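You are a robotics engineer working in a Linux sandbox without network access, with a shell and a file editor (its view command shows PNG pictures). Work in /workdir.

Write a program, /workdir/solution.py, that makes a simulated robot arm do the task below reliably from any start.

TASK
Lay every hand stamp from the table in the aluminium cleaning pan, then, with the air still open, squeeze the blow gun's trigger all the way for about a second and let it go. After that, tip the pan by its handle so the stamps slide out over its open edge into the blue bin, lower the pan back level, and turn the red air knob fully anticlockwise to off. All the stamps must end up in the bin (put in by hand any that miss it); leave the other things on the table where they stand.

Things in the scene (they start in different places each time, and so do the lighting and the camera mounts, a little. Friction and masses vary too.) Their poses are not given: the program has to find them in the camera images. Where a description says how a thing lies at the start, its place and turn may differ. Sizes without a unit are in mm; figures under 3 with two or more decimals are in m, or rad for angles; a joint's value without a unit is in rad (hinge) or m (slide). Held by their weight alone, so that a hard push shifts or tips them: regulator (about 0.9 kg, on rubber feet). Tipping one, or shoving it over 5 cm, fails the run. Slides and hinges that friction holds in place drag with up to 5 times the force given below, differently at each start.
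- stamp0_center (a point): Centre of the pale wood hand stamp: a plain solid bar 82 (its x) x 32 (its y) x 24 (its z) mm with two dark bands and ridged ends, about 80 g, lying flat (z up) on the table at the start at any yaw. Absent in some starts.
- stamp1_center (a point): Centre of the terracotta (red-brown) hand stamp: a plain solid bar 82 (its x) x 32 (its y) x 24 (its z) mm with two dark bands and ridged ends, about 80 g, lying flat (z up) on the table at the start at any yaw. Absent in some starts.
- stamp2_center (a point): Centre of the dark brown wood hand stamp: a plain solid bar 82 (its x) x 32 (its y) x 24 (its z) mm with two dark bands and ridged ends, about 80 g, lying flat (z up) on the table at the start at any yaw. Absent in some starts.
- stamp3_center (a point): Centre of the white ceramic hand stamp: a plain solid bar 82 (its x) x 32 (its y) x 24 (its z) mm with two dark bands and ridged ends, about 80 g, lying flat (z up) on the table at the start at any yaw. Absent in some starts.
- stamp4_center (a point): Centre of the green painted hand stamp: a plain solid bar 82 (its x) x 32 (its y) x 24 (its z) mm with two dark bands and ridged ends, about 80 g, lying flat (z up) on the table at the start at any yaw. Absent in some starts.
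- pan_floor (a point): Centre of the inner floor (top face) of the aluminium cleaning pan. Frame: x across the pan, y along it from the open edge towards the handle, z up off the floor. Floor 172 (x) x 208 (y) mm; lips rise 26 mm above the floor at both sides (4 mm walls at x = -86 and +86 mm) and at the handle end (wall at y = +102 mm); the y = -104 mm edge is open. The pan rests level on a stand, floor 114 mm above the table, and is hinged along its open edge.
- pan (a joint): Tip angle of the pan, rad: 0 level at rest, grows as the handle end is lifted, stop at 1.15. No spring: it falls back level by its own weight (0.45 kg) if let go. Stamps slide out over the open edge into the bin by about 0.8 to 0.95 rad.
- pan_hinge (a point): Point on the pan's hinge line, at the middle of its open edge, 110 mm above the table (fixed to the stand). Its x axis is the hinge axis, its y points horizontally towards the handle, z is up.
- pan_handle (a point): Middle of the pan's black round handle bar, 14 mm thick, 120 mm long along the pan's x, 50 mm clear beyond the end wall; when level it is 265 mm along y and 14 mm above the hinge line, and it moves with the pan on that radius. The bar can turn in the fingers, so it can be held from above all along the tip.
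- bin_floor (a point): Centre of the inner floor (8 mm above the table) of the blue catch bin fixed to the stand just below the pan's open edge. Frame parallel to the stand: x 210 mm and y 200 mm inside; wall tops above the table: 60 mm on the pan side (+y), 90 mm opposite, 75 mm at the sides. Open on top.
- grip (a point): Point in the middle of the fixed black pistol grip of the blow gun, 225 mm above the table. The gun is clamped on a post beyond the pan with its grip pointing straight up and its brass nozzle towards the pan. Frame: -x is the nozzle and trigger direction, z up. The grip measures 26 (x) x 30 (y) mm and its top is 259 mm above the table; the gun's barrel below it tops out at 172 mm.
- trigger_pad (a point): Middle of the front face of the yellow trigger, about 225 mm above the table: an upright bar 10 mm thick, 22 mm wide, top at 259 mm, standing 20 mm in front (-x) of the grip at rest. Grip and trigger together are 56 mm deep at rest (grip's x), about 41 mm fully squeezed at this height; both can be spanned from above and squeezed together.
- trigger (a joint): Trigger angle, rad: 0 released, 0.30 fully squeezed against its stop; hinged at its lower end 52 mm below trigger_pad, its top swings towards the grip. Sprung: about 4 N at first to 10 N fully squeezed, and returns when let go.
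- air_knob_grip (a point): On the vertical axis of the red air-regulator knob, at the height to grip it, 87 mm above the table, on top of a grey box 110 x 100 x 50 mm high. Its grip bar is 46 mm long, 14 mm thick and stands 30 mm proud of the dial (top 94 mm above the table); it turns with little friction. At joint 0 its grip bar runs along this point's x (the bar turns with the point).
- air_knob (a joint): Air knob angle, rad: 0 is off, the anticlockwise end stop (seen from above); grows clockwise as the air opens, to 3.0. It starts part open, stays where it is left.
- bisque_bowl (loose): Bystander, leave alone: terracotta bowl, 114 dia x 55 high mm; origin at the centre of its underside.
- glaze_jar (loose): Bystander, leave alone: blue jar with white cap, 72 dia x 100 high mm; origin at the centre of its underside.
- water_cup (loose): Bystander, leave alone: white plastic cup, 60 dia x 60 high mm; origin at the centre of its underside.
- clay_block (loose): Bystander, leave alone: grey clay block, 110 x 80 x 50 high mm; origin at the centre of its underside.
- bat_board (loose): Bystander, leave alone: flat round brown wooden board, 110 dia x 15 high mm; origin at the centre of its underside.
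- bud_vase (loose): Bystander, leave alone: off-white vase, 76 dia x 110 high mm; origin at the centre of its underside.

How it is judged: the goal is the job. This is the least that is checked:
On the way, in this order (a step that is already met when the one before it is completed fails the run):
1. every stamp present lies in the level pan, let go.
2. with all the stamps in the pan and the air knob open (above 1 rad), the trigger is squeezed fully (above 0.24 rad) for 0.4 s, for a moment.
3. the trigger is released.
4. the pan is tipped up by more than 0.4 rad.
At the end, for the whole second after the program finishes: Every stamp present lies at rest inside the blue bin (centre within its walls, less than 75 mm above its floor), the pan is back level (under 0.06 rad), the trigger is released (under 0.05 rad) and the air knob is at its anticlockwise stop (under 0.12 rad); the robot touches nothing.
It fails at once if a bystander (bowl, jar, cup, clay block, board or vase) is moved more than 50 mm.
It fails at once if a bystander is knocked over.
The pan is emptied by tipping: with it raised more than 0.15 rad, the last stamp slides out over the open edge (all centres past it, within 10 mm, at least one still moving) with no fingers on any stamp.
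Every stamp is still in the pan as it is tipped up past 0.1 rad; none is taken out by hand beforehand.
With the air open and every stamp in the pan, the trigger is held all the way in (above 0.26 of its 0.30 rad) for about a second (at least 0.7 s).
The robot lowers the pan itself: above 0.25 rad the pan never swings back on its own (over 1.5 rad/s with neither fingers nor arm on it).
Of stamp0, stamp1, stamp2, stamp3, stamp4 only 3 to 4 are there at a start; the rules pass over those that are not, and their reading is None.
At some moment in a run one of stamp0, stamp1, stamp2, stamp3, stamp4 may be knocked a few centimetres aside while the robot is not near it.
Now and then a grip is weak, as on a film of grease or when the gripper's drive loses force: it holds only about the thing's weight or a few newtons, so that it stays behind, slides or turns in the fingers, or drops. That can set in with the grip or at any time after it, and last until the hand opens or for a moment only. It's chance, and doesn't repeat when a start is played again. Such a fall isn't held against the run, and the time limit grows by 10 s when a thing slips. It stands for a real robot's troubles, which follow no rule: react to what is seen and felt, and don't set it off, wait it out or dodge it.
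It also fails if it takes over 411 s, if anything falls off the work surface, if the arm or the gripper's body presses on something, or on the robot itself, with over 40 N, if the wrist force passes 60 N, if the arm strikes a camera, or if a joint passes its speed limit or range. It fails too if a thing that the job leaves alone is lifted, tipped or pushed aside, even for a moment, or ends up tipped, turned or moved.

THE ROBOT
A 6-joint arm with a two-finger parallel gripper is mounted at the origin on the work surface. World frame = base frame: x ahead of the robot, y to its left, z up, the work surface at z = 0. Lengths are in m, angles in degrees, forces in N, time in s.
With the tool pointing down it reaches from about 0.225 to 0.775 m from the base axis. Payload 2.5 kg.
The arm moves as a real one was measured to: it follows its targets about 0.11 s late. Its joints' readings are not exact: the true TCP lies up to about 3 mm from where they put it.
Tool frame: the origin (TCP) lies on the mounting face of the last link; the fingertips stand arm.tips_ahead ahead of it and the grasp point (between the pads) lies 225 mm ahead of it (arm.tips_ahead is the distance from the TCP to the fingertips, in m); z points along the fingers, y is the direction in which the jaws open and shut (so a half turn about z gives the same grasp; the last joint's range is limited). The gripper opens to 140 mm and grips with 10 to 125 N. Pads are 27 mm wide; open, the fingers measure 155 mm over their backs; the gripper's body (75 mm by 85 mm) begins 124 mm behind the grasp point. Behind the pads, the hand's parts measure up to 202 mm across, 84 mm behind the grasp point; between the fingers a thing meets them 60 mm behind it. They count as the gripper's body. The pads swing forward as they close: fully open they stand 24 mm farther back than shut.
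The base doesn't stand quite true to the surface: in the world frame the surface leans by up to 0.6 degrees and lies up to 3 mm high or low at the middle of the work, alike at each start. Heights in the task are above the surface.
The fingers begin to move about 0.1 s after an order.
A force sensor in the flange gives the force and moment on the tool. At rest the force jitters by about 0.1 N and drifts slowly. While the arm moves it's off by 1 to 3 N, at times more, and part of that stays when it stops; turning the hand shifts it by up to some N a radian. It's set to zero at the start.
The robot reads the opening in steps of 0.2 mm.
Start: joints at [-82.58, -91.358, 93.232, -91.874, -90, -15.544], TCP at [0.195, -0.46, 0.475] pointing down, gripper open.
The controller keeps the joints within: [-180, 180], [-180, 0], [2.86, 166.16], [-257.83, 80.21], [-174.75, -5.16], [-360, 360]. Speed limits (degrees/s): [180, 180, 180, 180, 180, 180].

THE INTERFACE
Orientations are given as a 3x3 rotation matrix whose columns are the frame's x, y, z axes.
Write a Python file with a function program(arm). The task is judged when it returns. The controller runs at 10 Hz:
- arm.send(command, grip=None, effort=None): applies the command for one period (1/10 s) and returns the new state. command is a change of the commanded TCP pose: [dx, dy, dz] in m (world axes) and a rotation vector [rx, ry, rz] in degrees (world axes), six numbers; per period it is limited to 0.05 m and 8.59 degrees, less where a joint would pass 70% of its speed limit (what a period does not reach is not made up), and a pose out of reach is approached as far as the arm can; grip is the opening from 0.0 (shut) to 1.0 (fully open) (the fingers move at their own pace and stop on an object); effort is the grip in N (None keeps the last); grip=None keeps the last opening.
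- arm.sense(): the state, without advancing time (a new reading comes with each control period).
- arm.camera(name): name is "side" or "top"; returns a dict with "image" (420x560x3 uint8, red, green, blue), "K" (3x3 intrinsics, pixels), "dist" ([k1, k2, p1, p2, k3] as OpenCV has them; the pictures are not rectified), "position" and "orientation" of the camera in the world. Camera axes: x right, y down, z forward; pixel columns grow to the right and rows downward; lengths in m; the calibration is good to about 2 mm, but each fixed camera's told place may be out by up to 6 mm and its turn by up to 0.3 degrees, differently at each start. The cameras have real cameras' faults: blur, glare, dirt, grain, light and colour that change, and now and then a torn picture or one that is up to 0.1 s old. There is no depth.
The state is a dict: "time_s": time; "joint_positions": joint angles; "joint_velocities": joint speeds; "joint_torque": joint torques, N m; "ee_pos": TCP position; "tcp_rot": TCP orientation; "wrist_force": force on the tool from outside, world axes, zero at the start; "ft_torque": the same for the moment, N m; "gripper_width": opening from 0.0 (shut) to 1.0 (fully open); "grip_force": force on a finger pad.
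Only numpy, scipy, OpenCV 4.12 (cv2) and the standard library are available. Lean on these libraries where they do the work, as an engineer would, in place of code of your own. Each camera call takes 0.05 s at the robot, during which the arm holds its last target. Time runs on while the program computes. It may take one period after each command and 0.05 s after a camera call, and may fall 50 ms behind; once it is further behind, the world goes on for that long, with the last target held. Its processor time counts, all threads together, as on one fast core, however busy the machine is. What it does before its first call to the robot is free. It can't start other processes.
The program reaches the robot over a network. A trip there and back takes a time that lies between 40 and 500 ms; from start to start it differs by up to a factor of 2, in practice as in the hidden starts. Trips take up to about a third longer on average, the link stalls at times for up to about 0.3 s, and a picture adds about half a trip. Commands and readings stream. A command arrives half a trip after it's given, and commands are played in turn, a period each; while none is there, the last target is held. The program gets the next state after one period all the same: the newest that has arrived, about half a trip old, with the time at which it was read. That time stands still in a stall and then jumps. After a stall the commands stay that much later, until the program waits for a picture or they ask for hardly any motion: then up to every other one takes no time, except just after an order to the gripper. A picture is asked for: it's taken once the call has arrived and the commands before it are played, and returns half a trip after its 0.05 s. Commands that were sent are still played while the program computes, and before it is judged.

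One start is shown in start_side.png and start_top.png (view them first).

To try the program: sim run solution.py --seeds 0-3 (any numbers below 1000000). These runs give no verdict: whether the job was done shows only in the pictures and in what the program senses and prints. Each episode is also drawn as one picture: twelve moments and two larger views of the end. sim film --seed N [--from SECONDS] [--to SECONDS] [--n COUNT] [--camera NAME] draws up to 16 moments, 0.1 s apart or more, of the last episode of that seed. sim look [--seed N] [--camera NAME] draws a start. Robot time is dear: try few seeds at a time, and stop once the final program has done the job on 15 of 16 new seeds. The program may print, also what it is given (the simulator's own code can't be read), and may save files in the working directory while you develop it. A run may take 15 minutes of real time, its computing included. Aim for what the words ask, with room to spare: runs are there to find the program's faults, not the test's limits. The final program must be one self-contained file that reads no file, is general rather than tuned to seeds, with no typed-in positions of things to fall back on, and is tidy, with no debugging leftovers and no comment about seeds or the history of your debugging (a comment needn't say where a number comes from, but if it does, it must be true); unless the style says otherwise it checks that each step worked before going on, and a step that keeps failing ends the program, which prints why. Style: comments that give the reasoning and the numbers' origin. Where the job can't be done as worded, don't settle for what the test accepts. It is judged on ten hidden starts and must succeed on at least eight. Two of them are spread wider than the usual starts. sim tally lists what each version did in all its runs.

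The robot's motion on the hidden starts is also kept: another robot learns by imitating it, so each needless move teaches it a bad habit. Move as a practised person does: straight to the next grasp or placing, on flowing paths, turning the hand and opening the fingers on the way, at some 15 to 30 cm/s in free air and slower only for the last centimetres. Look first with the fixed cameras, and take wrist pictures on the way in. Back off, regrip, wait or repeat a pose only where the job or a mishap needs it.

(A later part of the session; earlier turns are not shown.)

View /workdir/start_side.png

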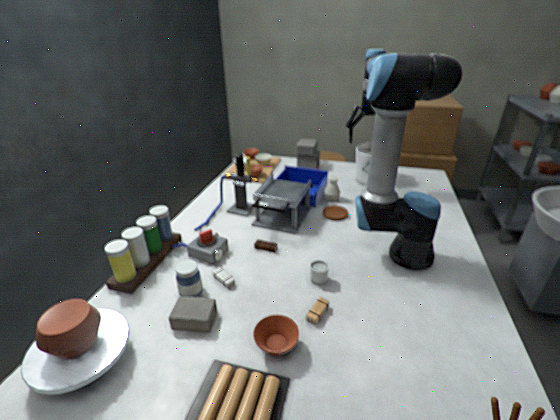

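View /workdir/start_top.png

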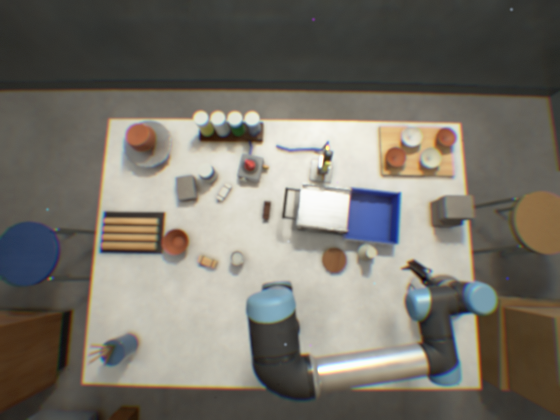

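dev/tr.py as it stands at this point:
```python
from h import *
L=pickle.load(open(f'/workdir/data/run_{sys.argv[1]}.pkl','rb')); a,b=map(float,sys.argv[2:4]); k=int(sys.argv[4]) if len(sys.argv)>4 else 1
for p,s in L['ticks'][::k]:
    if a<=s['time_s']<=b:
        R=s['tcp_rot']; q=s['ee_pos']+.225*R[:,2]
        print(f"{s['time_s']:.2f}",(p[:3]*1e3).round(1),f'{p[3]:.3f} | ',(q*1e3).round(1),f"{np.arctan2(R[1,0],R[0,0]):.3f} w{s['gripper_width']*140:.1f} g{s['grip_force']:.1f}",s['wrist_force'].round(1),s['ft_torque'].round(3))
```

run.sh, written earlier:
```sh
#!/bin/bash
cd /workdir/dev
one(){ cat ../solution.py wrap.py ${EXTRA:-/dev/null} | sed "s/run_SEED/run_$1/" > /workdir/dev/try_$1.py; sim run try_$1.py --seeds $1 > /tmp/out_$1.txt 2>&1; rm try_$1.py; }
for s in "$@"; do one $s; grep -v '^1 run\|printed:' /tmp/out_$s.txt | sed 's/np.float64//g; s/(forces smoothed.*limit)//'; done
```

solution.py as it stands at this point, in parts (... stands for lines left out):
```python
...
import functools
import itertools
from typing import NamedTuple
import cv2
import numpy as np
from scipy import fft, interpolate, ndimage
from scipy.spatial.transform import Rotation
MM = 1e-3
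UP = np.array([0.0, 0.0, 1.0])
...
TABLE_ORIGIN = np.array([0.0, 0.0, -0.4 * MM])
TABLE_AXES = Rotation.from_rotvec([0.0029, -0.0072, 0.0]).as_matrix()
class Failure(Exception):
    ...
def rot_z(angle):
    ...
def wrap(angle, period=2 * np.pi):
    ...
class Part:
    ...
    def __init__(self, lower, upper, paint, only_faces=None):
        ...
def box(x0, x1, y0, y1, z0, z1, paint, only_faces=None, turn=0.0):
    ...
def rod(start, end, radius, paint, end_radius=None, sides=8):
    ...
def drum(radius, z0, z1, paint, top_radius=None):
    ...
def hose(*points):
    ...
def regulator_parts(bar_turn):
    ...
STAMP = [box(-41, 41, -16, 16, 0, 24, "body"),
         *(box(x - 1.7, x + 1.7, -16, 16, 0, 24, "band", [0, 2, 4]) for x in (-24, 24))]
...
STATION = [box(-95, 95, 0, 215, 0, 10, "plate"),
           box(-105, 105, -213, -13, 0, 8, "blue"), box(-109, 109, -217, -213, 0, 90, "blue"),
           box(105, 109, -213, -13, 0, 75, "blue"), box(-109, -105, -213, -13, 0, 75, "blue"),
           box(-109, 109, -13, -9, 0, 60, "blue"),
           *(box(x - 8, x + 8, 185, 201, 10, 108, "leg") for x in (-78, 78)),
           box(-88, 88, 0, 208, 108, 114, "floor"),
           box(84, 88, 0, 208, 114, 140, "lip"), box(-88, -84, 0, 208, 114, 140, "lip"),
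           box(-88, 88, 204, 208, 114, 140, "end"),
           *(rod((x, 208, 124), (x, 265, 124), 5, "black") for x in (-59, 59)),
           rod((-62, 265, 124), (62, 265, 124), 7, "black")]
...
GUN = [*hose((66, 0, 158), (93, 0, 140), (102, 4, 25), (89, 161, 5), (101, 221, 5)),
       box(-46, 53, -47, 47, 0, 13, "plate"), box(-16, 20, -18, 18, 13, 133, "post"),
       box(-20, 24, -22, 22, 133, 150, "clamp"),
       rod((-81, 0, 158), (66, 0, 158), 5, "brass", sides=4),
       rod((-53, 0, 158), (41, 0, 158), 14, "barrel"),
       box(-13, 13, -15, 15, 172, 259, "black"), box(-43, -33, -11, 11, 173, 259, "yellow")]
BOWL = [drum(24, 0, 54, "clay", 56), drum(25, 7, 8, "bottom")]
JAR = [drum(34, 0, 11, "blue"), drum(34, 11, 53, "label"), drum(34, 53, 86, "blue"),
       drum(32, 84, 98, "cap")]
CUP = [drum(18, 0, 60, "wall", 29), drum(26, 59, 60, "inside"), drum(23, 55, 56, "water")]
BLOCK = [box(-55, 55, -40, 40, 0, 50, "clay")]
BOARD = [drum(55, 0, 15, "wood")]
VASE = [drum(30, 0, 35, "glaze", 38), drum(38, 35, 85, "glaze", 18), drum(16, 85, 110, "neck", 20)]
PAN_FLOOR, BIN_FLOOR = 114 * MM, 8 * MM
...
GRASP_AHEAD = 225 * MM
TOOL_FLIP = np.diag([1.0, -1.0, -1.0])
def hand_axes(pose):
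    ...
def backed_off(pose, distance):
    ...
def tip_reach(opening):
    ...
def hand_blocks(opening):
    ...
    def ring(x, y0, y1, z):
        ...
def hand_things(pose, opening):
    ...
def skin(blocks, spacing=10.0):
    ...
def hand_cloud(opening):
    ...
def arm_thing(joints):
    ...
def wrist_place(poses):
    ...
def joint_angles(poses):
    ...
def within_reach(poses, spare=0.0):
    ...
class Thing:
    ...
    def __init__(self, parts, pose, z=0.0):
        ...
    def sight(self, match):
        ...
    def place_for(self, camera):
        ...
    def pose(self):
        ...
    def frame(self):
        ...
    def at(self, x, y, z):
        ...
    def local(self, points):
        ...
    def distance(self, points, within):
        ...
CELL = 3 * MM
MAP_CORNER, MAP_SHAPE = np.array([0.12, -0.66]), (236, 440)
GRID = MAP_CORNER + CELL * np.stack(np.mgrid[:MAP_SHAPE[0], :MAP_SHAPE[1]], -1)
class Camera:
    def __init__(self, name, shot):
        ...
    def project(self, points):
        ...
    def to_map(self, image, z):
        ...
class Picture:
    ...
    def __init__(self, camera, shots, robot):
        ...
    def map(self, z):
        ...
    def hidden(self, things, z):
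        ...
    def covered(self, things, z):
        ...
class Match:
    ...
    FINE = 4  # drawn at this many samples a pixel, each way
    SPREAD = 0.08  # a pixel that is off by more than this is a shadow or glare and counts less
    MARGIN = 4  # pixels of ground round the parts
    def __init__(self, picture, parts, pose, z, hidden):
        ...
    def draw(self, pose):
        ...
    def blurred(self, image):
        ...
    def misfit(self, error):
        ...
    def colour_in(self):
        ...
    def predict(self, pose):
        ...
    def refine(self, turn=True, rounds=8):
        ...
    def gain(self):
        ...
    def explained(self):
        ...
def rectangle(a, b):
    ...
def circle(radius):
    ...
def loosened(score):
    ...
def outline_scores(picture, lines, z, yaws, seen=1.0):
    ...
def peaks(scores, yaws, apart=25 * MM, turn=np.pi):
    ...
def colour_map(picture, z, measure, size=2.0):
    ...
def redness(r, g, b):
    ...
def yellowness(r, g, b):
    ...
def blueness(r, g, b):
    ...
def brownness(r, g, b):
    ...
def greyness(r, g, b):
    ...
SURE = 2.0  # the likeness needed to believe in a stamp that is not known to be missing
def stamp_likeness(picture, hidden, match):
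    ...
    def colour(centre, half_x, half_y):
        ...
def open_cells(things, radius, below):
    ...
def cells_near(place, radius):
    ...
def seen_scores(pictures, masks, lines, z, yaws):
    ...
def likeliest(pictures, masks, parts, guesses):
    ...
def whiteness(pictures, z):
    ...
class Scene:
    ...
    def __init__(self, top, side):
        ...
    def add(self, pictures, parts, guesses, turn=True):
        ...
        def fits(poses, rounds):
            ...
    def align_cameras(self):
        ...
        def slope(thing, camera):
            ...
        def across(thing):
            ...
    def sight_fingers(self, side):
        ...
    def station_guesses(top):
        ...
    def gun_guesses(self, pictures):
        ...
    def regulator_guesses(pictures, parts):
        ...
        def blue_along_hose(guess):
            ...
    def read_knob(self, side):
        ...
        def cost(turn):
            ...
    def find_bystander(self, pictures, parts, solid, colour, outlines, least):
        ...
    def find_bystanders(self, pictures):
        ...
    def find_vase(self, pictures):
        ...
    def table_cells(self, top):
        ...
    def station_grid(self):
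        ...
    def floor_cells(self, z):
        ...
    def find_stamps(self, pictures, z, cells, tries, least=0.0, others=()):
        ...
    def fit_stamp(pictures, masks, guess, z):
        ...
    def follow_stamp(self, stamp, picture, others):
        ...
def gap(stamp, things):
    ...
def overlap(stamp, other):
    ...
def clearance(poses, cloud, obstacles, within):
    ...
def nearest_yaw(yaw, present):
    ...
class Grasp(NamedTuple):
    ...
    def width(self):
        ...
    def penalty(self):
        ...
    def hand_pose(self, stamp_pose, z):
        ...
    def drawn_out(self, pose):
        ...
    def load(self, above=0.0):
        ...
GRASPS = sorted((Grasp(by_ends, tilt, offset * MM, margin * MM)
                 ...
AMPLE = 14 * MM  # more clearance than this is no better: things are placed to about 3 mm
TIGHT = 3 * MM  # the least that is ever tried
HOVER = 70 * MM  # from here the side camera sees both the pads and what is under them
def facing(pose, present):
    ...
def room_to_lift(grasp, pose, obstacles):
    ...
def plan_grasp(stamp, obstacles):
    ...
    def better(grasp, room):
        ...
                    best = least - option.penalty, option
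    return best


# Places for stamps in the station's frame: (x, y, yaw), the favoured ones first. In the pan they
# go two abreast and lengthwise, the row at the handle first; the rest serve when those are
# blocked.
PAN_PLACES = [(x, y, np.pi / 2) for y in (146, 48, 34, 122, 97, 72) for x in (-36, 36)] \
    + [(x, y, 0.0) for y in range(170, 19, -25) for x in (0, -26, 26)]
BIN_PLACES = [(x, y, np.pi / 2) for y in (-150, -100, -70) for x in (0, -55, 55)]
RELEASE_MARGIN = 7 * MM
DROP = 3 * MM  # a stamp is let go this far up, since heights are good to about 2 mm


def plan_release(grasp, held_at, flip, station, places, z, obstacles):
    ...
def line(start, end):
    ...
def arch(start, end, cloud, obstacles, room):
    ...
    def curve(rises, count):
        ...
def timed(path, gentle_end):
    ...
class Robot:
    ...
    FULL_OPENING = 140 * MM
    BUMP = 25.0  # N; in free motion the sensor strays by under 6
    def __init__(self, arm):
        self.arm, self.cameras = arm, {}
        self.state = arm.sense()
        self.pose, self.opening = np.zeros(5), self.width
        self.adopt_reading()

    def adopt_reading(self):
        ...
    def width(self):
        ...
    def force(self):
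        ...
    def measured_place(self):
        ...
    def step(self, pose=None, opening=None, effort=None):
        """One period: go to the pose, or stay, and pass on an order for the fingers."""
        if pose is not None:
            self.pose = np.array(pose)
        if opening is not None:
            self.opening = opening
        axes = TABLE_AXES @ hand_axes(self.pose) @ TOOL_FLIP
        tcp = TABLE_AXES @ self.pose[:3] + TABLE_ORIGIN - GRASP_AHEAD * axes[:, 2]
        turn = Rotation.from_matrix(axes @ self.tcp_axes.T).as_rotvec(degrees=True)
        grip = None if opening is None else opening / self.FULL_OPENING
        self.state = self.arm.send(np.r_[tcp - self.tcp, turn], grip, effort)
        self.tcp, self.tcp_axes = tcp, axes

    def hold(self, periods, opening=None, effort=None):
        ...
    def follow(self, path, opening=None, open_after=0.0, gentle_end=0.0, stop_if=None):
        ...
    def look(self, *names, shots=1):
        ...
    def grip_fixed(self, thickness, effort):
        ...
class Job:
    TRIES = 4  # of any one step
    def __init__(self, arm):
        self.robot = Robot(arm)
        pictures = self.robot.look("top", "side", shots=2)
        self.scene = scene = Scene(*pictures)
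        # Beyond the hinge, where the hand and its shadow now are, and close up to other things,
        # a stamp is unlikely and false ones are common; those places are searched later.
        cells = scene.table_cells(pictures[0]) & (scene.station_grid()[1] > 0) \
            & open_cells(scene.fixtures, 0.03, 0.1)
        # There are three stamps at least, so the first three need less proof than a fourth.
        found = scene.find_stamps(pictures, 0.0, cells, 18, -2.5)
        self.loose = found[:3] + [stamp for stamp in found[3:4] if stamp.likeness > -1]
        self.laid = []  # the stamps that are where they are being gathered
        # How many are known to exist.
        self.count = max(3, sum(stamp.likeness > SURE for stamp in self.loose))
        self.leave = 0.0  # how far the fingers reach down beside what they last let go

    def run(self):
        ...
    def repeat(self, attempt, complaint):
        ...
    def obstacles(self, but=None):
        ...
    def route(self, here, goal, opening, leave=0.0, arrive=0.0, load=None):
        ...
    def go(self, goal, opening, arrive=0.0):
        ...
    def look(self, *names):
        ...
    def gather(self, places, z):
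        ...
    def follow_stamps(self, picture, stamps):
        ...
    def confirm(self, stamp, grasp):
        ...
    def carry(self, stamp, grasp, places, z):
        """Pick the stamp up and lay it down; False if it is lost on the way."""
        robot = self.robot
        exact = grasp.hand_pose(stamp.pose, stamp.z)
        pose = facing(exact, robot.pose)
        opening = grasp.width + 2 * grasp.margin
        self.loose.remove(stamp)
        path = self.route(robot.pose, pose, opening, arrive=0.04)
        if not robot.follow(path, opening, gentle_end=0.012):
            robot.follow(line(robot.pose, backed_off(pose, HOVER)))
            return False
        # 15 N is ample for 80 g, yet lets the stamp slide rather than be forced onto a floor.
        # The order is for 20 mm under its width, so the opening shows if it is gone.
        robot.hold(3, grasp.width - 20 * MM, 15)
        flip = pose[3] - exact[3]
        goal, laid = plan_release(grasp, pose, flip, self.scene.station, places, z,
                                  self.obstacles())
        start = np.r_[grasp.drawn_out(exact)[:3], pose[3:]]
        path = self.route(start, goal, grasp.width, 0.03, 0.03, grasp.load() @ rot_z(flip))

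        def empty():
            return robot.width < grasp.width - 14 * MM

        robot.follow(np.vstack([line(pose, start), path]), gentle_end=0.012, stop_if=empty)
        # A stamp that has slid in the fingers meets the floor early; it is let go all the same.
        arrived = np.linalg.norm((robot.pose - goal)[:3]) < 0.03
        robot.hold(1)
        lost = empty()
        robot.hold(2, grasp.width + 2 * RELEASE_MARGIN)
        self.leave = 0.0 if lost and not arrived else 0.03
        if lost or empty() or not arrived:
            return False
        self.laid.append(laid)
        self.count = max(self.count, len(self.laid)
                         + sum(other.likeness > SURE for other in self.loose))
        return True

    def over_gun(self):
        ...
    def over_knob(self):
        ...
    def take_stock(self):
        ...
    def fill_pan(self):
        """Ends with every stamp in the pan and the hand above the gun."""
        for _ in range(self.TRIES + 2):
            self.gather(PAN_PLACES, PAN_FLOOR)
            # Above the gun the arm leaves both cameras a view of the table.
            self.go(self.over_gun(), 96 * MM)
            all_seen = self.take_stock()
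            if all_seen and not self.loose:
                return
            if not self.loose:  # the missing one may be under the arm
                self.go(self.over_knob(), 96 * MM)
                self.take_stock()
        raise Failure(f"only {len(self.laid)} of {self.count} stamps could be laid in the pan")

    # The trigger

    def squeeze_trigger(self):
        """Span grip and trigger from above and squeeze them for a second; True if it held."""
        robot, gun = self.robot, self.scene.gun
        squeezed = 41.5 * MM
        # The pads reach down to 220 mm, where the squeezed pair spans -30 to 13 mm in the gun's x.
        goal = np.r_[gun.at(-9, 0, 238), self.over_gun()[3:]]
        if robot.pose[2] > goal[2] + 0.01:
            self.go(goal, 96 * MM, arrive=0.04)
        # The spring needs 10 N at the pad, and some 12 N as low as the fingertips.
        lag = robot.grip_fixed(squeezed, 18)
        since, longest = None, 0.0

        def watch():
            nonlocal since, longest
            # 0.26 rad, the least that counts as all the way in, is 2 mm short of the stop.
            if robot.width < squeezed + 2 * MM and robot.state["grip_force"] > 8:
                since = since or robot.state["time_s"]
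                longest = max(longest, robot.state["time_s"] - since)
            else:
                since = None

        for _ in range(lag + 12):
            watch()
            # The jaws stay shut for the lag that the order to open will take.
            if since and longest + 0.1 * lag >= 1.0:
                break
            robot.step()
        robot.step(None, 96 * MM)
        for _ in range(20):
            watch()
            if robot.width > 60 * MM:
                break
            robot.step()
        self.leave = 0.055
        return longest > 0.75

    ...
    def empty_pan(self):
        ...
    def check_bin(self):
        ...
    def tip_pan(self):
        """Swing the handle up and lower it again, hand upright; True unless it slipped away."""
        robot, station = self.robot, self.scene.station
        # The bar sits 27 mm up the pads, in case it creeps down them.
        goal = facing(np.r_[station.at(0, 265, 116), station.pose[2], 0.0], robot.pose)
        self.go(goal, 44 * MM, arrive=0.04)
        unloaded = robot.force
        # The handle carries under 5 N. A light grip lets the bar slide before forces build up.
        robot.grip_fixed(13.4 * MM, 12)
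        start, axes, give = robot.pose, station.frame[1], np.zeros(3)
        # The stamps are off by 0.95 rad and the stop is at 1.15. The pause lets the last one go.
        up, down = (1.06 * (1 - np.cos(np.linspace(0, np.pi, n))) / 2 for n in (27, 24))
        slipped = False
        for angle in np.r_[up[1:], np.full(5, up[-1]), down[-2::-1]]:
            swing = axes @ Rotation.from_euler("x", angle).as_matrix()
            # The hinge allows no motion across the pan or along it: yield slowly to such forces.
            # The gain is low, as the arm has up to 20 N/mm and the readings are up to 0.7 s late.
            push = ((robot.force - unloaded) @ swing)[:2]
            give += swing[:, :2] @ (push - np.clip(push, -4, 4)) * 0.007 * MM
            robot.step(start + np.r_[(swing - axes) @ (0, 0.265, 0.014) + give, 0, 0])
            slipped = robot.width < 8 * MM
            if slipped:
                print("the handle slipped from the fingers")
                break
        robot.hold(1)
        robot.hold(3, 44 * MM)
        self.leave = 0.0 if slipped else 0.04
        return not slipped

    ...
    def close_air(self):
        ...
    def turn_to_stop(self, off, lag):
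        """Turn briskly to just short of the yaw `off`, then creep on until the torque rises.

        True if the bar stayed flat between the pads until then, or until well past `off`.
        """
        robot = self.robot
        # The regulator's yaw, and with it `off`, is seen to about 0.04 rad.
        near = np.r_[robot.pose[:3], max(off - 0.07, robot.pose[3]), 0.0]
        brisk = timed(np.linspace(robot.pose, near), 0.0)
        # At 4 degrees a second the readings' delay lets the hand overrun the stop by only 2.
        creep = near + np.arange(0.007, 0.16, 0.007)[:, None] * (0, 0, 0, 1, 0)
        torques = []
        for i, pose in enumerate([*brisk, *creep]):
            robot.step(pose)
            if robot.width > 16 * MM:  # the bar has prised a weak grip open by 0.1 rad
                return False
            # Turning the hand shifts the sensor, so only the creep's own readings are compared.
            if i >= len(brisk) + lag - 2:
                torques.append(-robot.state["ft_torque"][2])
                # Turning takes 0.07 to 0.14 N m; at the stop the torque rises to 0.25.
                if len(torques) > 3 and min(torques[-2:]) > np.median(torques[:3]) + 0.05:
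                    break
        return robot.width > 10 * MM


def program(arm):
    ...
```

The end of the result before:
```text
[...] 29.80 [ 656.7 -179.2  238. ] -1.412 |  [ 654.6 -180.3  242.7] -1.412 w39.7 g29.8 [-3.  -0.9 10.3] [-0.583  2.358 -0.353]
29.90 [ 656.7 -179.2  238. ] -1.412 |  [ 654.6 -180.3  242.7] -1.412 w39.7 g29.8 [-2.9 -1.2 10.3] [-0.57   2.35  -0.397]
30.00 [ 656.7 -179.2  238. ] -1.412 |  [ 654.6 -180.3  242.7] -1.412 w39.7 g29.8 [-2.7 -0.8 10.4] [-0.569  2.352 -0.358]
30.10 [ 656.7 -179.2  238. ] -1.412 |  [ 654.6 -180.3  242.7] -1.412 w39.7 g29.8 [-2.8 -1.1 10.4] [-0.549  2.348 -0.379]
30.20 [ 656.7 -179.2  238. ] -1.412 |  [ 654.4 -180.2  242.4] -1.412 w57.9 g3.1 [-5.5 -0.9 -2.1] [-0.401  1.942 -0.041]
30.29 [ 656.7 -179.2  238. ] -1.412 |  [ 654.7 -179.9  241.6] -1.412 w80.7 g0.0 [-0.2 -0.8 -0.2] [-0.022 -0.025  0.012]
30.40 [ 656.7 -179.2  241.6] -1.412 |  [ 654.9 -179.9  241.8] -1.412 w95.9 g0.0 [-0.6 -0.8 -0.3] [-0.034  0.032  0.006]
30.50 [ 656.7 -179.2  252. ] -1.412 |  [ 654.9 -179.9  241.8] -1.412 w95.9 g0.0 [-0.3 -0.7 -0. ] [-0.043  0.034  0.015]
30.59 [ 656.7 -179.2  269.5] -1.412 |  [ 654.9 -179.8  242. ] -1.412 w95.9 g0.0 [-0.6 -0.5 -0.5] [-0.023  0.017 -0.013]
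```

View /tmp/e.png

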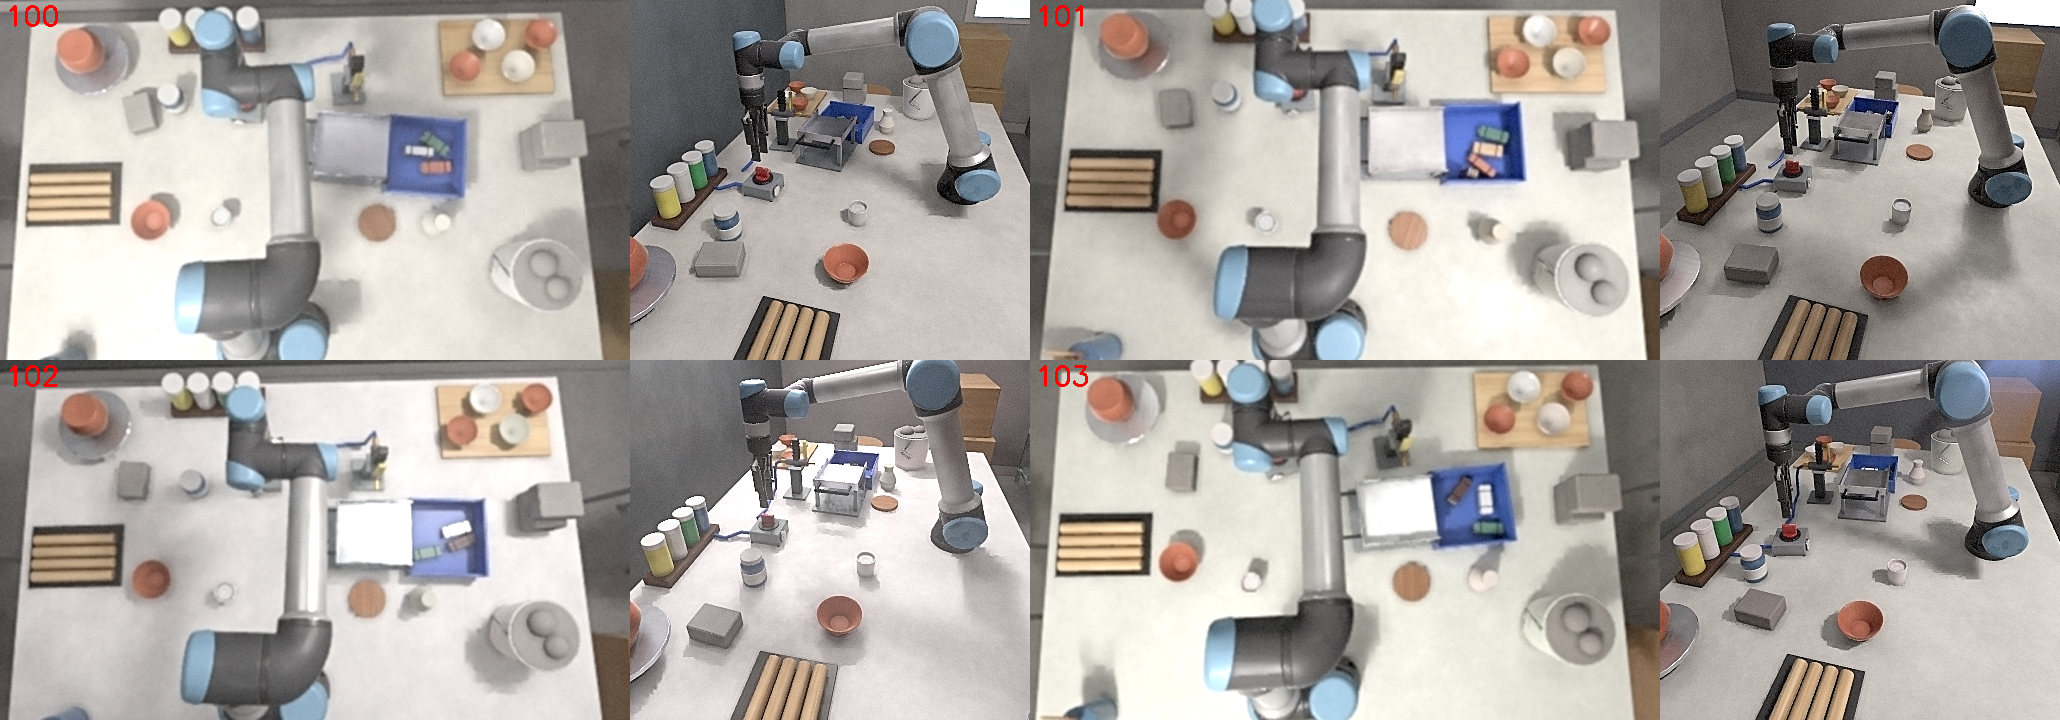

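```bash
cd /workdir; python3 - <<'E'
s=open('solution.py').read()
def rep(a,b):
    global s
    assert s.count(a)==1,(s.count(a),a)
    s=s.replace(a,b)
rep("(146, 48, 34, 122, 97, 72)","(149, 53, 41, 125, 101, 77)")
rep('''        self.state = arm.sense()
        self.pose, self.opening''','''        self.state = arm.sense()
        self.states = []  # one a period
        self.pose, self.opening''')
rep('''        self.tcp, self.tcp_axes = tcp, axes
''','''        self.states.append(self.state)
        self.tcp, self.tcp_axes = tcp, axes
''')
a=s.index("        # The spring needs 10 N"); b=s.index("    # The pan\n")
s=s[:a]+'''        first = len(robot.states)

        def held():
            """For each reading since, how long the trigger had then been all the way in."""
            since = np.inf
            for state in robot.states[first:]:
                # 0.26 rad, the least that counts as all the way in, is 2 mm short of the stop.
                is_in = state["gripper_width"] * robot.FULL_OPENING < squeezed + 2 * MM \\
                    and state["grip_force"] > 8
                since = min(since, state["time_s"]) if is_in else np.inf
                yield state["time_s"] - since

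        # The spring needs 10 N at the pad, and some 12 N as low as the fingertips.
        lag = robot.grip_fixed(squeezed, 18)
        for _ in range(lag + 12):
            # The jaws stay shut for the lag that the order to open will take.
            if list(held())[-1] + 0.1 * lag > 1.05:
                break
            robot.step()
        robot.step(None, 96 * MM)
        for _ in range(20):
            if robot.width > 60 * MM:
                break
            robot.step()
        self.leave = 0.055
        return max(held()) > 0.75

'''+s[b:]
rep("max(off - 0.07, robot.pose[3])","max(off - 0.05, robot.pose[3])")
rep('''        # The regulator's yaw, and with it `off`, is seen to about 0.04 rad.
''','''        # The regulator's yaw, and with it `off`, is seen to about 0.04 rad, and the bar trails
        # the pads by up to as much again.
''')
rep('''        # At 4 degrees a second the readings' delay lets the hand overrun the stop by only 2.
        creep = near + np.arange(0.007, 0.16, 0.007)''','''        # At 5 degrees a second the readings' delay lets the hand overrun the stop by only 3.
        creep = near + np.arange(0.009, 0.19, 0.009)''')
rep('''        """Swing the handle up and lower it again, hand upright; True unless it slipped away."""''','''        """Swing the handle up and lower it, hand upright; False if it slipped on the way up."""''')
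rep('''        slipped = False
        for angle in np.r_[up[1:], np.full(5, up[-1]), down[-2::-1]]:
''','''        up = np.r_[up[1:], np.full(5, up[-1])]
        for i, angle in enumerate([*up, *down[-2::-1]]):
''')
rep("        return not slipped\n","        return i >= len(up)\n")
rep('''        if lost or empty() or not arrived:
            return False
''','''        if lost or empty() or not arrived:
            x, y, _ = self.scene.station.local(robot.pose[:3]) / MM
            self.fallen = laid if abs(x) < 84 and 0 < y < 204 else None
            return False
''')
rep('''        # How many are known to exist.
''','''        self.fallen = None  # one that was lost above the pan
        # How many are known to exist.
''')
rep('''            if not self.loose:  # the missing one may be under the arm
                self.go(self.over_knob(), 96 * MM)
                self.take_stock()
''','''            if not self.loose:  # the missing one may be under the arm
                self.go(self.over_knob(), 96 * MM)
                if not self.take_stock() and self.fallen:
                    # It is nowhere else, and askew on the others it would not be recognised.
                    self.laid.append(self.fallen)
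                    self.fallen = None
''')
open('solution.py','w').write(s)
E
cd dev; cat > inj1.py <<'E'

# ---- fault injection: let go of things on purpose (development only)
_F={'n':0,'t':None}; _PLAN={1:0.0,2:0.18,4:9.0}
_carry=Job.carry
def _c(self,stamp,*a):
    _F['n']+=1; _F['p']=stamp.pose[:2]; _F['on']=_F['n'] in _PLAN; _F['shut']=False; _F['st']=self.scene.station
    o=_carry(self,stamp,*a); _F['on']=False; return o
Job.carry=_c
_tip=Job.tip_pan
def _t2(self):
    _F['tips']=_F.get('tips',0)+1; _F['tip']=_F['tips']==1; _F['shut']=False; o=_tip(self); _F['tip']=False; return o
Job.tip_pan=_t2
_tts=Job.turn_to_stop
def _t3(self,*a):
    _F['k']=_F.get('k',0)+1; _F['kn']=8 if _F['k']==1 else None; o=_tts(self,*a); _F['kn']=None; return o
Job.turn_to_stop=_t3
_step=Robot.step
def _s(self,pose=None,opening=None,effort=None):
    if effort in(15,12): _F['shut']=True; _F['o']=opening
    elif _F.get('shut') and pose is not None:
        d=_PLAN.get(_F['n'],0)
        if _F.get('on') and (np.linalg.norm(pose[:2]-_F['p'])>=d or _F['st'].local(pose[:3])[1]<.15) or _F.get('tip') and pose[2]>.25:
            _F['on']=_F['tip']=False; _F['t']=3; opening=_F['o']+.04; print('INJECT',_now())
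    if _F.get('kn'):
        _F['kn']-=1
        if not _F['kn']: opening=.03; print('INJECT knob')
    if _F['t']:
        _F['t']-=1
        if not _F['t'] and opening is None: opening=_F['o']
    _step(self,pose,opening,effort)
Robot.step=_s
E
EXTRA=inj1.py ./run.sh 104 105
```

```text
seed 104: stopped at 21.61 s: the force at the wrist passed 60 N (21.61 s, 2.85 s of it while the program computed)
  peaks : {'wrist_N': 63.48, 'joint_speed': 0.46}
      3.2-  3.2 read_knob 1.74
      0.0-  3.6 __init__ ([([523.7, 223.2, 97.9], 16.2), ([352.4, 340.1, 4.4], 14.3), ([614.2, 98.7, 18.2], 14.3), ([440.8, 215.2, 1.0], 6.5)], 8)
      7.5-  7.5 sight_fingers (1, [0.2, 1.2, -2.9], [[0.2, -1.0]])
    INJECT 8.6167
      7.5-  9.9 carry (False, ('S', 0, 0, 16, 0.0, [-36.0, 149.0]), 'F', 3.2)
    a stamp slipped from the fingers
     11.6- 11.6 sight_fingers (2, [0.6, 1.1, -2.6], [[-0.7, 0.7]])
     11.6- 11.7 follow_stamp ('LOST', 'side')
    a stamp is not where it was: looking for it
     13.6- 15.1 take_stock (np.True_, 'count', np.int64(4), 'laid', [], 'loose', [([353.5, 342.0, 2.4], 0.0, 15.4), ([612.6, 107.3, 20.8], 0.0, 15.2), ([525.2, 224.8, 99.0], 0.0, 14.8), ([442.1, 216.7, 1.6], 0.0, 5.0)])
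     17.9- 17.9 sight_fingers (3, [0.7, 1.2, -2.6], [[-0.2, -0.1]])
    INJECT 20.5417
seed 104 drawn, picture: /workdir/dev/pics/film_76_104.png
seed 105: stopped at 51.59 s: the force at the wrist passed 60 N (51.59 s, 4.09 s of it while the program computed)
  peaks : {'wrist_N': 61.14, 'joint_speed': 0.35}
      2.9-  3.0 read_knob 1.44
      0.0-  3.4 __init__ ([([477.2, 153.9, 166.3], 17.0), ([413.0, 288.8, 127.8], 14.5), ([501.4, 321.5, 49.2], 13.0), ([463.2, -119.9, -0.1], -0.5)], 8)
      7.1-  7.1 sight_fingers (1, [1.0, 2.7, -1.7], [[0.4, -0.2]])
    INJECT 8.2083
      7.1-  9.4 carry (False, ('S', 0, 0, 16, 0.0, [-36.0, 149.0]), 'F', 4.7)
    a stamp slipped from the fingers
     11.1- 11.1 sight_fingers (2, [0.9, 2.8, -1.8], [[0.2, -0.4]])
    INJECT 13.3
     11.1- 14.7 carry (False, ('S', 0, 0, 16, 0.0, [-36.0, 149.0]), 'F', 4.5)
    a stamp slipped from the fingers
     16.3- 17.8 take_stock (True, 'count', 3, 'laid', [], 'loose', [([411.2, 289.0, 127.8], 0.0, 13.6), ([499.7, 322.0, 49.3], 0.0, 13.3), ([398.8, -39.0, 116.1], 0.0, 12.7)])
     20.4- 20.4 sight_fingers (2, [0.9, 2.8, -1.8], [[0.2, -0.4]])
     20.4- 23.8 carry (True, ('S', 10, 0, 16, 0.0, [-36.0, 149.0]), 'F', 4.1)
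     27.4- 27.4 sight_fingers (3, [1.1, 3.4, -1.5], [[-0.8, -0.3]])
    INJECT 31.025
     27.4- 31.8 carry (True, ('S', 0, 0, 16, 0.0, [36.0, 149.0]), 'F', 39.0)
     32.2- 32.3 follow_stamp ('moved', 'top', [-42.1, 15.5, 0.4], 14.4)
     35.4- 35.4 sight_fingers (4, [1.4, 2.8, -1.7], [[-0.6, 0.9]])
     35.4- 40.0 carry (True, ('S', 0, 0, 16, 0.0, [-36.0, 53.0]), 'F', 2.9)
     41.6- 43.1 take_stock (True, 'count', 3, 'laid', [([33.9, 143.5], 9.3), ([-38.1, 147.1], 4.9), ([-38.0, 57.0], 1.2)], 'loose', [])
     43.9- 44.7 grip_fixed ('lag', 4, 'w', 40.5, 'shift', [0.0, 0.0], 'F', 13.0)
     43.1- 45.8 squeeze_trigger (True, 'held', 1.11, 'wmin', 40.5, 'F', 13.0)
     48.5- 49.4 grip_fixed ('lag', 4, 'w', 13.2, 'shift', [0.0, -2.0], 'F', 20.0)
    INJECT 50.6667
seed 105 drawn, picture: /workdir/dev/pics/film_77_105.png
```

```bash
cd /workdir/dev; ls -la ../data/run_10[45].pkl; sim film --seed 104 --from 20.3 --to 21.6 --n 9 --camera side; sim film --seed 105 --from 50.4 --to 51.6 --n 9 --camera side
```

```text
-rw-r--r-- 1 agent agent  9974911 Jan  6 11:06 ../data/run_104.pkl
-rw-r--r-- 1 agent agent 18617361 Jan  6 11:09 ../data/run_105.pkl
picture: /workdir/dev/pics/part_1_104.png
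picture: /workdir/dev/pics/part_2_105.png
```

View /workdir/dev/pics/part_1_104.png

View /workdir/dev/pics/part_2_105.png

```bash
cd /workdir/dev; python3 tr.py 104 20.2 22; echo; python3 tr.py 105 50.3 52; echo; python3 tr.py 105 30.7 32
```

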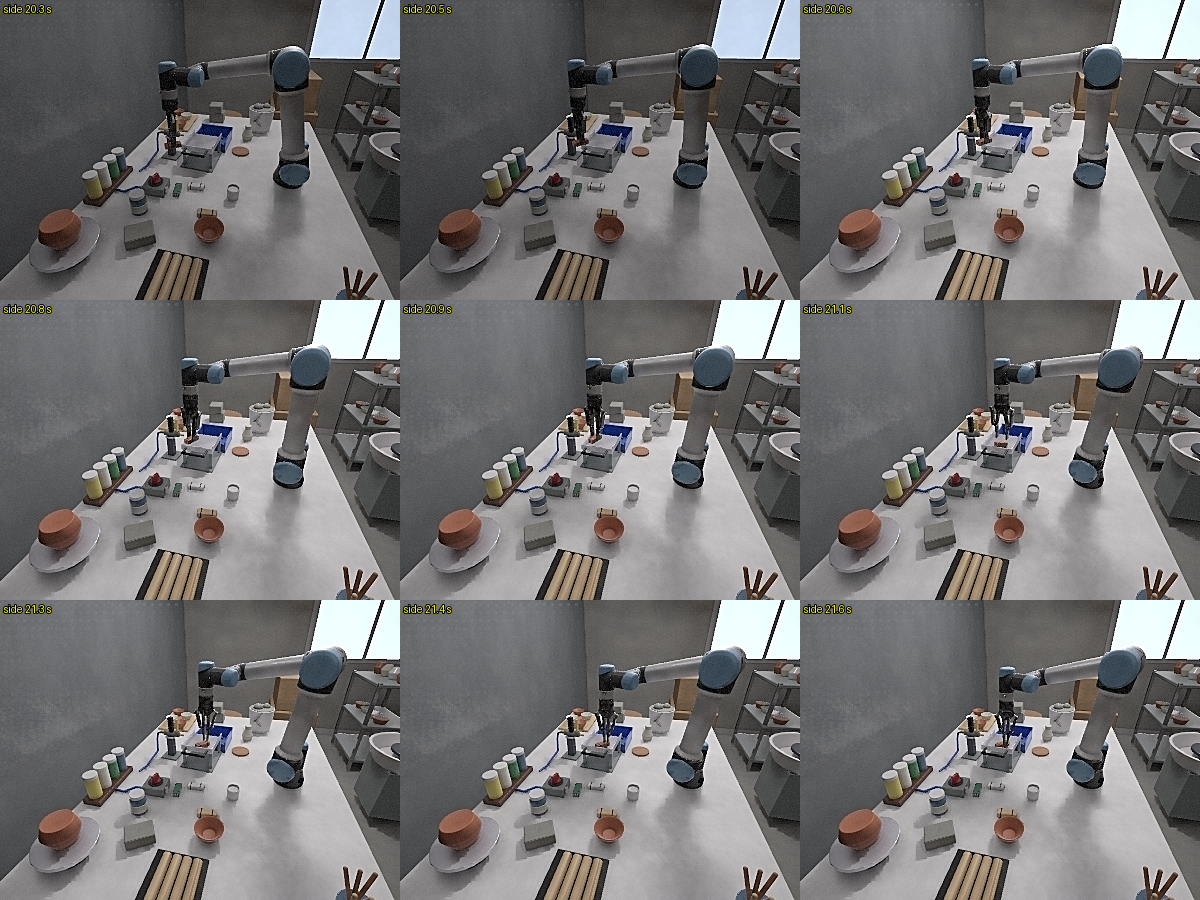

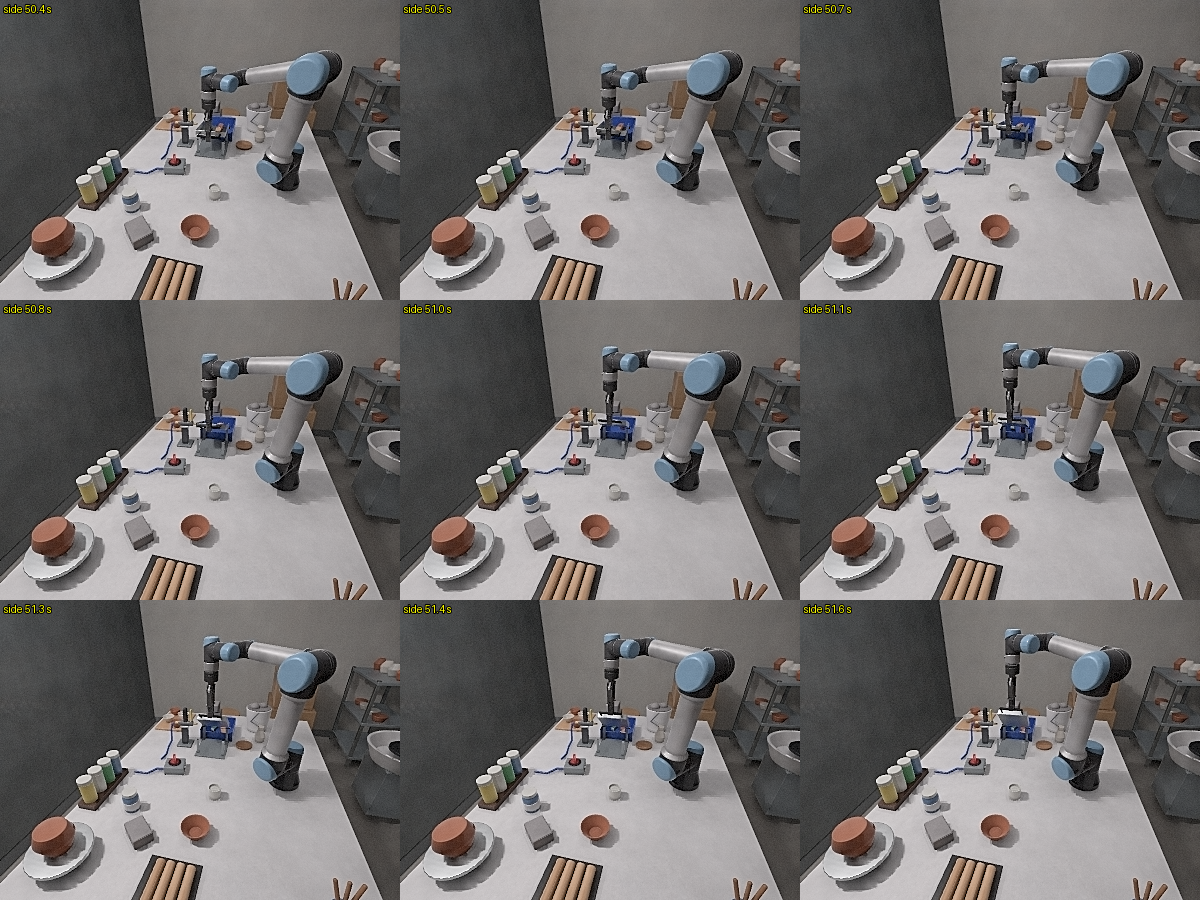

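```text
20.24 [536.5  37.4 201.3] 0.871 |  [594.8  91.4 195.5] 0.475 w31.3 g14.9 [ 0.   3.3 -1.5] [ 0.052 -0.07  -0.049]
20.35 [520.8  23.  201.4] 0.975 |  [579.7  77.5 200.8] 0.575 w31.3 g14.9 [-0.5  2.9 -1.3] [ 0.019 -0.022 -0.042]
20.45 [505.1   8.6 200.9] 1.080 |  [564.3  63.3 203.3] 0.677 w31.3 g14.9 [-1.1  2.  -0.9] [-0.009  0.012 -0.041]
20.54 [489.4  -5.8 199.9] 1.184 |  [549.9  50.1 204.4] 0.772 w31.3 g14.9 [-1.3  2.1  0.7] [-0.029  0.026 -0.035]
20.65 [473.7 -20.2 198.1] 1.289 |  [532.9  34.5 204.9] 0.885 w31.3 g14.9 [-2.2  2.2 -0.3] [-0.035  0.025 -0.026]
20.75 [459.7 -33.1 195. ] 1.382 |  [517.3  20.1 204.7] 0.989 w31.3 g14.9 [-1.4  2.6 -1.8] [-0.028  0.024 -0.035]
20.85 [449.3 -42.6 189.9] 1.451 |  [501.6   5.7 204. ] 1.094 w31.3 g14.9 [-1.2  4.1 -2. ] [-0.008  0.029 -0.046]
20.94 [444.  -47.5 177.7] 1.487 |  [487.2  -7.5 202.8] 1.190 w32.2 g1.7 [-3.1  1.7 -0.5] [ 0.001  0.066 -0.02 ]
21.05 [443.9 -47.6 162. ] 1.487 |  [470.8 -22.6 200.6] 1.299 w51.8 g0.0 [-1.8  1.9  1.3] [-0.024  0.027 -0.024]
21.16 [443.9 -47.6 152.8] 1.487 |  [456.7 -35.5 196.6] 1.393 w47.9 g0.0 [-2.9  0.8  2. ] [-0.055  0.084 -0.021]
21.24 [443.9 -47.6 145.9] 1.487 |  [449.  -42.6 190.8] 1.445 w27.6 g0.0 [-2.6  0.9  1. ] [-0.063  0.089 -0.02 ]
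21.24 [443.9 -47.6 142.4] 1.487 |  [449.  -42.6 190.8] 1.445 w27.6 g0.0 [-2.6  0.9  1. ] [-0.063  0.089 -0.02 ]
21.45 [443.9 -47.6 142.4] 1.487 |  [442.9 -47.9 164.3] 1.485 w11.9 g0.0 [-2.5  1.5 -1.3] [-0.033  0.043 -0.042]

50.37 [ 420.3 -120.1  204.1] 0.001 |  [ 419.1 -105.1  155. ] 0.001 w13.2 g12.3 [-3.1 -2.2 -4.7] [ 0.211 -0.223 -0.166]
50.47 [ 420.3 -126.8  218.8] 0.001 |  [ 419.  -107.7  166.8] 0.001 w13.2 g12.3 [-3.9  0.2 -3.6] [ 0.756 -0.148 -0.195]
50.57 [ 420.3 -134.7  233.6] 0.001 |  [ 418.9 -111.1  179.7] 0.001 w13.2 g12.3 [-4.4  2.6 -2.9] [ 1.287  0.017 -0.134]
50.67 [ 420.3 -143.5  248. ] 0.001 |  [ 418.8 -115.5  193.6] 0.001 w13.2 g12.4 [-4.7  4.  -1.7] [ 2.067  0.208 -0.157]
50.76 [ 420.3 -153.3  261.9] 0.001 |  [ 418.7 -120.4  206.8] 0.001 w13.2 g12.5 [-6.6  7.8 -1.2] [ 2.935  0.466 -0.149]
50.86 [ 420.3 -163.8  274.9] 0.001 |  [ 418.7 -126.9  221.5] 0.002 w13.2 g12.8 [-6.  10.2  2.5] [ 3.989  0.754 -0.119]
50.96 [ 420.3 -174.7  286.9] 0.001 |  [ 418.6 -134.5  236.3] 0.002 w13.0 g13.0 [-6.6 14.3  5. ] [ 4.887  0.991 -0.117]
51.07 [ 420.4 -185.7  297.7] 0.001 |  [ 418.6 -144.3  252. ] 0.002 w15.5 g0.6 [-5.1 -3.2 -1.4] [ 0.054  0.064 -0.141]
51.17 [ 420.4 -196.7  307.3] 0.001 |  [ 418.6 -155.4  265.6] 0.001 w39.5 g1.0 [-5.  -0.5 -1.7] [ 0.483 -0.043 -0.138]
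51.27 [ 420.4 -207.3  315.5] 0.001 |  [ 418.5 -165.1  278.4] 0.001 w40.3 g11.4 [-6.9 19.7 13.2] [ 8.027  1.017 -0.024]
51.36 [ 420.4 -217.   322.5] 0.001 |  [ 418.6 -173.6  289.6] 0.002 w39.3 g12.9 [-7.9 23.5 17.5] [ 8.991  1.199 -0.009]
51.47 [ 420.4 -225.7  328.3] 0.001 |  [ 418.7 -184.6  301.6] 0.003 w39.3 g18.2 [-11.2  34.5  29.1] [12.772  2.077  0.122]

30.73 [ 461.8 -144.5  202.2] -1.662 |  [468.  -57.7 197.6] -1.778 w31.3 g14.9 [ 3.7 -2.6 -2.4] [0.036 0.059 0.123]
30.82 [ 459.5 -172.8  202.2] -1.624 |  [465.8 -84.  200.3] -1.743 w31.3 g14.9 [ 1.2 -1.1  0.2] [0.012 0.077 0.087]
30.93 [ 457.6 -195.5  199.3] -1.594 |  [ 463.3 -115.3  202.9] -1.701 w31.3 g14.9 [ 2.   0.2 -2. ] [0.012 0.078 0.104]
31.02 [ 456.5 -209.8  191.3] -1.575 |  [ 460.9 -144.   204.3] -1.663 w31.3 g14.9 [ 0.6 -0.6 -0.7] [-0.002  0.064  0.064]
31.11 [ 456.2 -213.6  175.6] -1.570 |  [ 459.  -167.2  204.3] -1.633 w31.3 g14.9 [ 0.6 -0.2  0.8] [-0.101  0.066  0.071]
31.22 [ 456.2 -213.6  160.9] -1.570 |  [ 456.9 -192.1  201.1] -1.600 w31.3 g14.9 [ 0.1 -3.4 -0.5] [-0.189  0.073  0.081]
31.32 [ 456.2 -213.6  152.4] -1.570 |  [ 455.6 -207.8  192.2] -1.580 w31.3 g14.9 [ 0.5 -1.7 -0.3] [-0.18   0.05   0.052]
31.42 [ 456.2 -213.6  145.7] -1.570 |  [ 455.1 -212.9  179.4] -1.573 w50.6 g0.0 [ 1.4 -2.   0.2] [-0.082  0.071  0.081]
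31.52 [ 456.2 -213.6  142.4] -1.570 |  [ 454.9 -213.9  165.6] -1.571 w52.0 g0.0 [ 1.1 -0.7 -0.9] [-0.01   0.067  0.069]
31.62 [ 456.2 -213.6  142.4] -1.570 |  [ 455.6 -214.2  156.6] -1.570 w32.2 g24.0 [ 0.2  3.2 38.9] [ 1.155  0.199 -0.015]
31.72 [ 456.2 -213.6  142.4] -1.570 |  [ 456.2 -215.   151.4] -1.570 w30.9 g18.1 [-1.1  0.2 30.6] [ 0.401  0.763 -0.013]
31.82 [ 456.2 -213.6  142.4] -1.570 |  [ 456.3 -215.2  148.1] -1.570 w30.9 g20.1 [-2.6  0.3 34.7] [ 0.449  1.144 -0.059]
```

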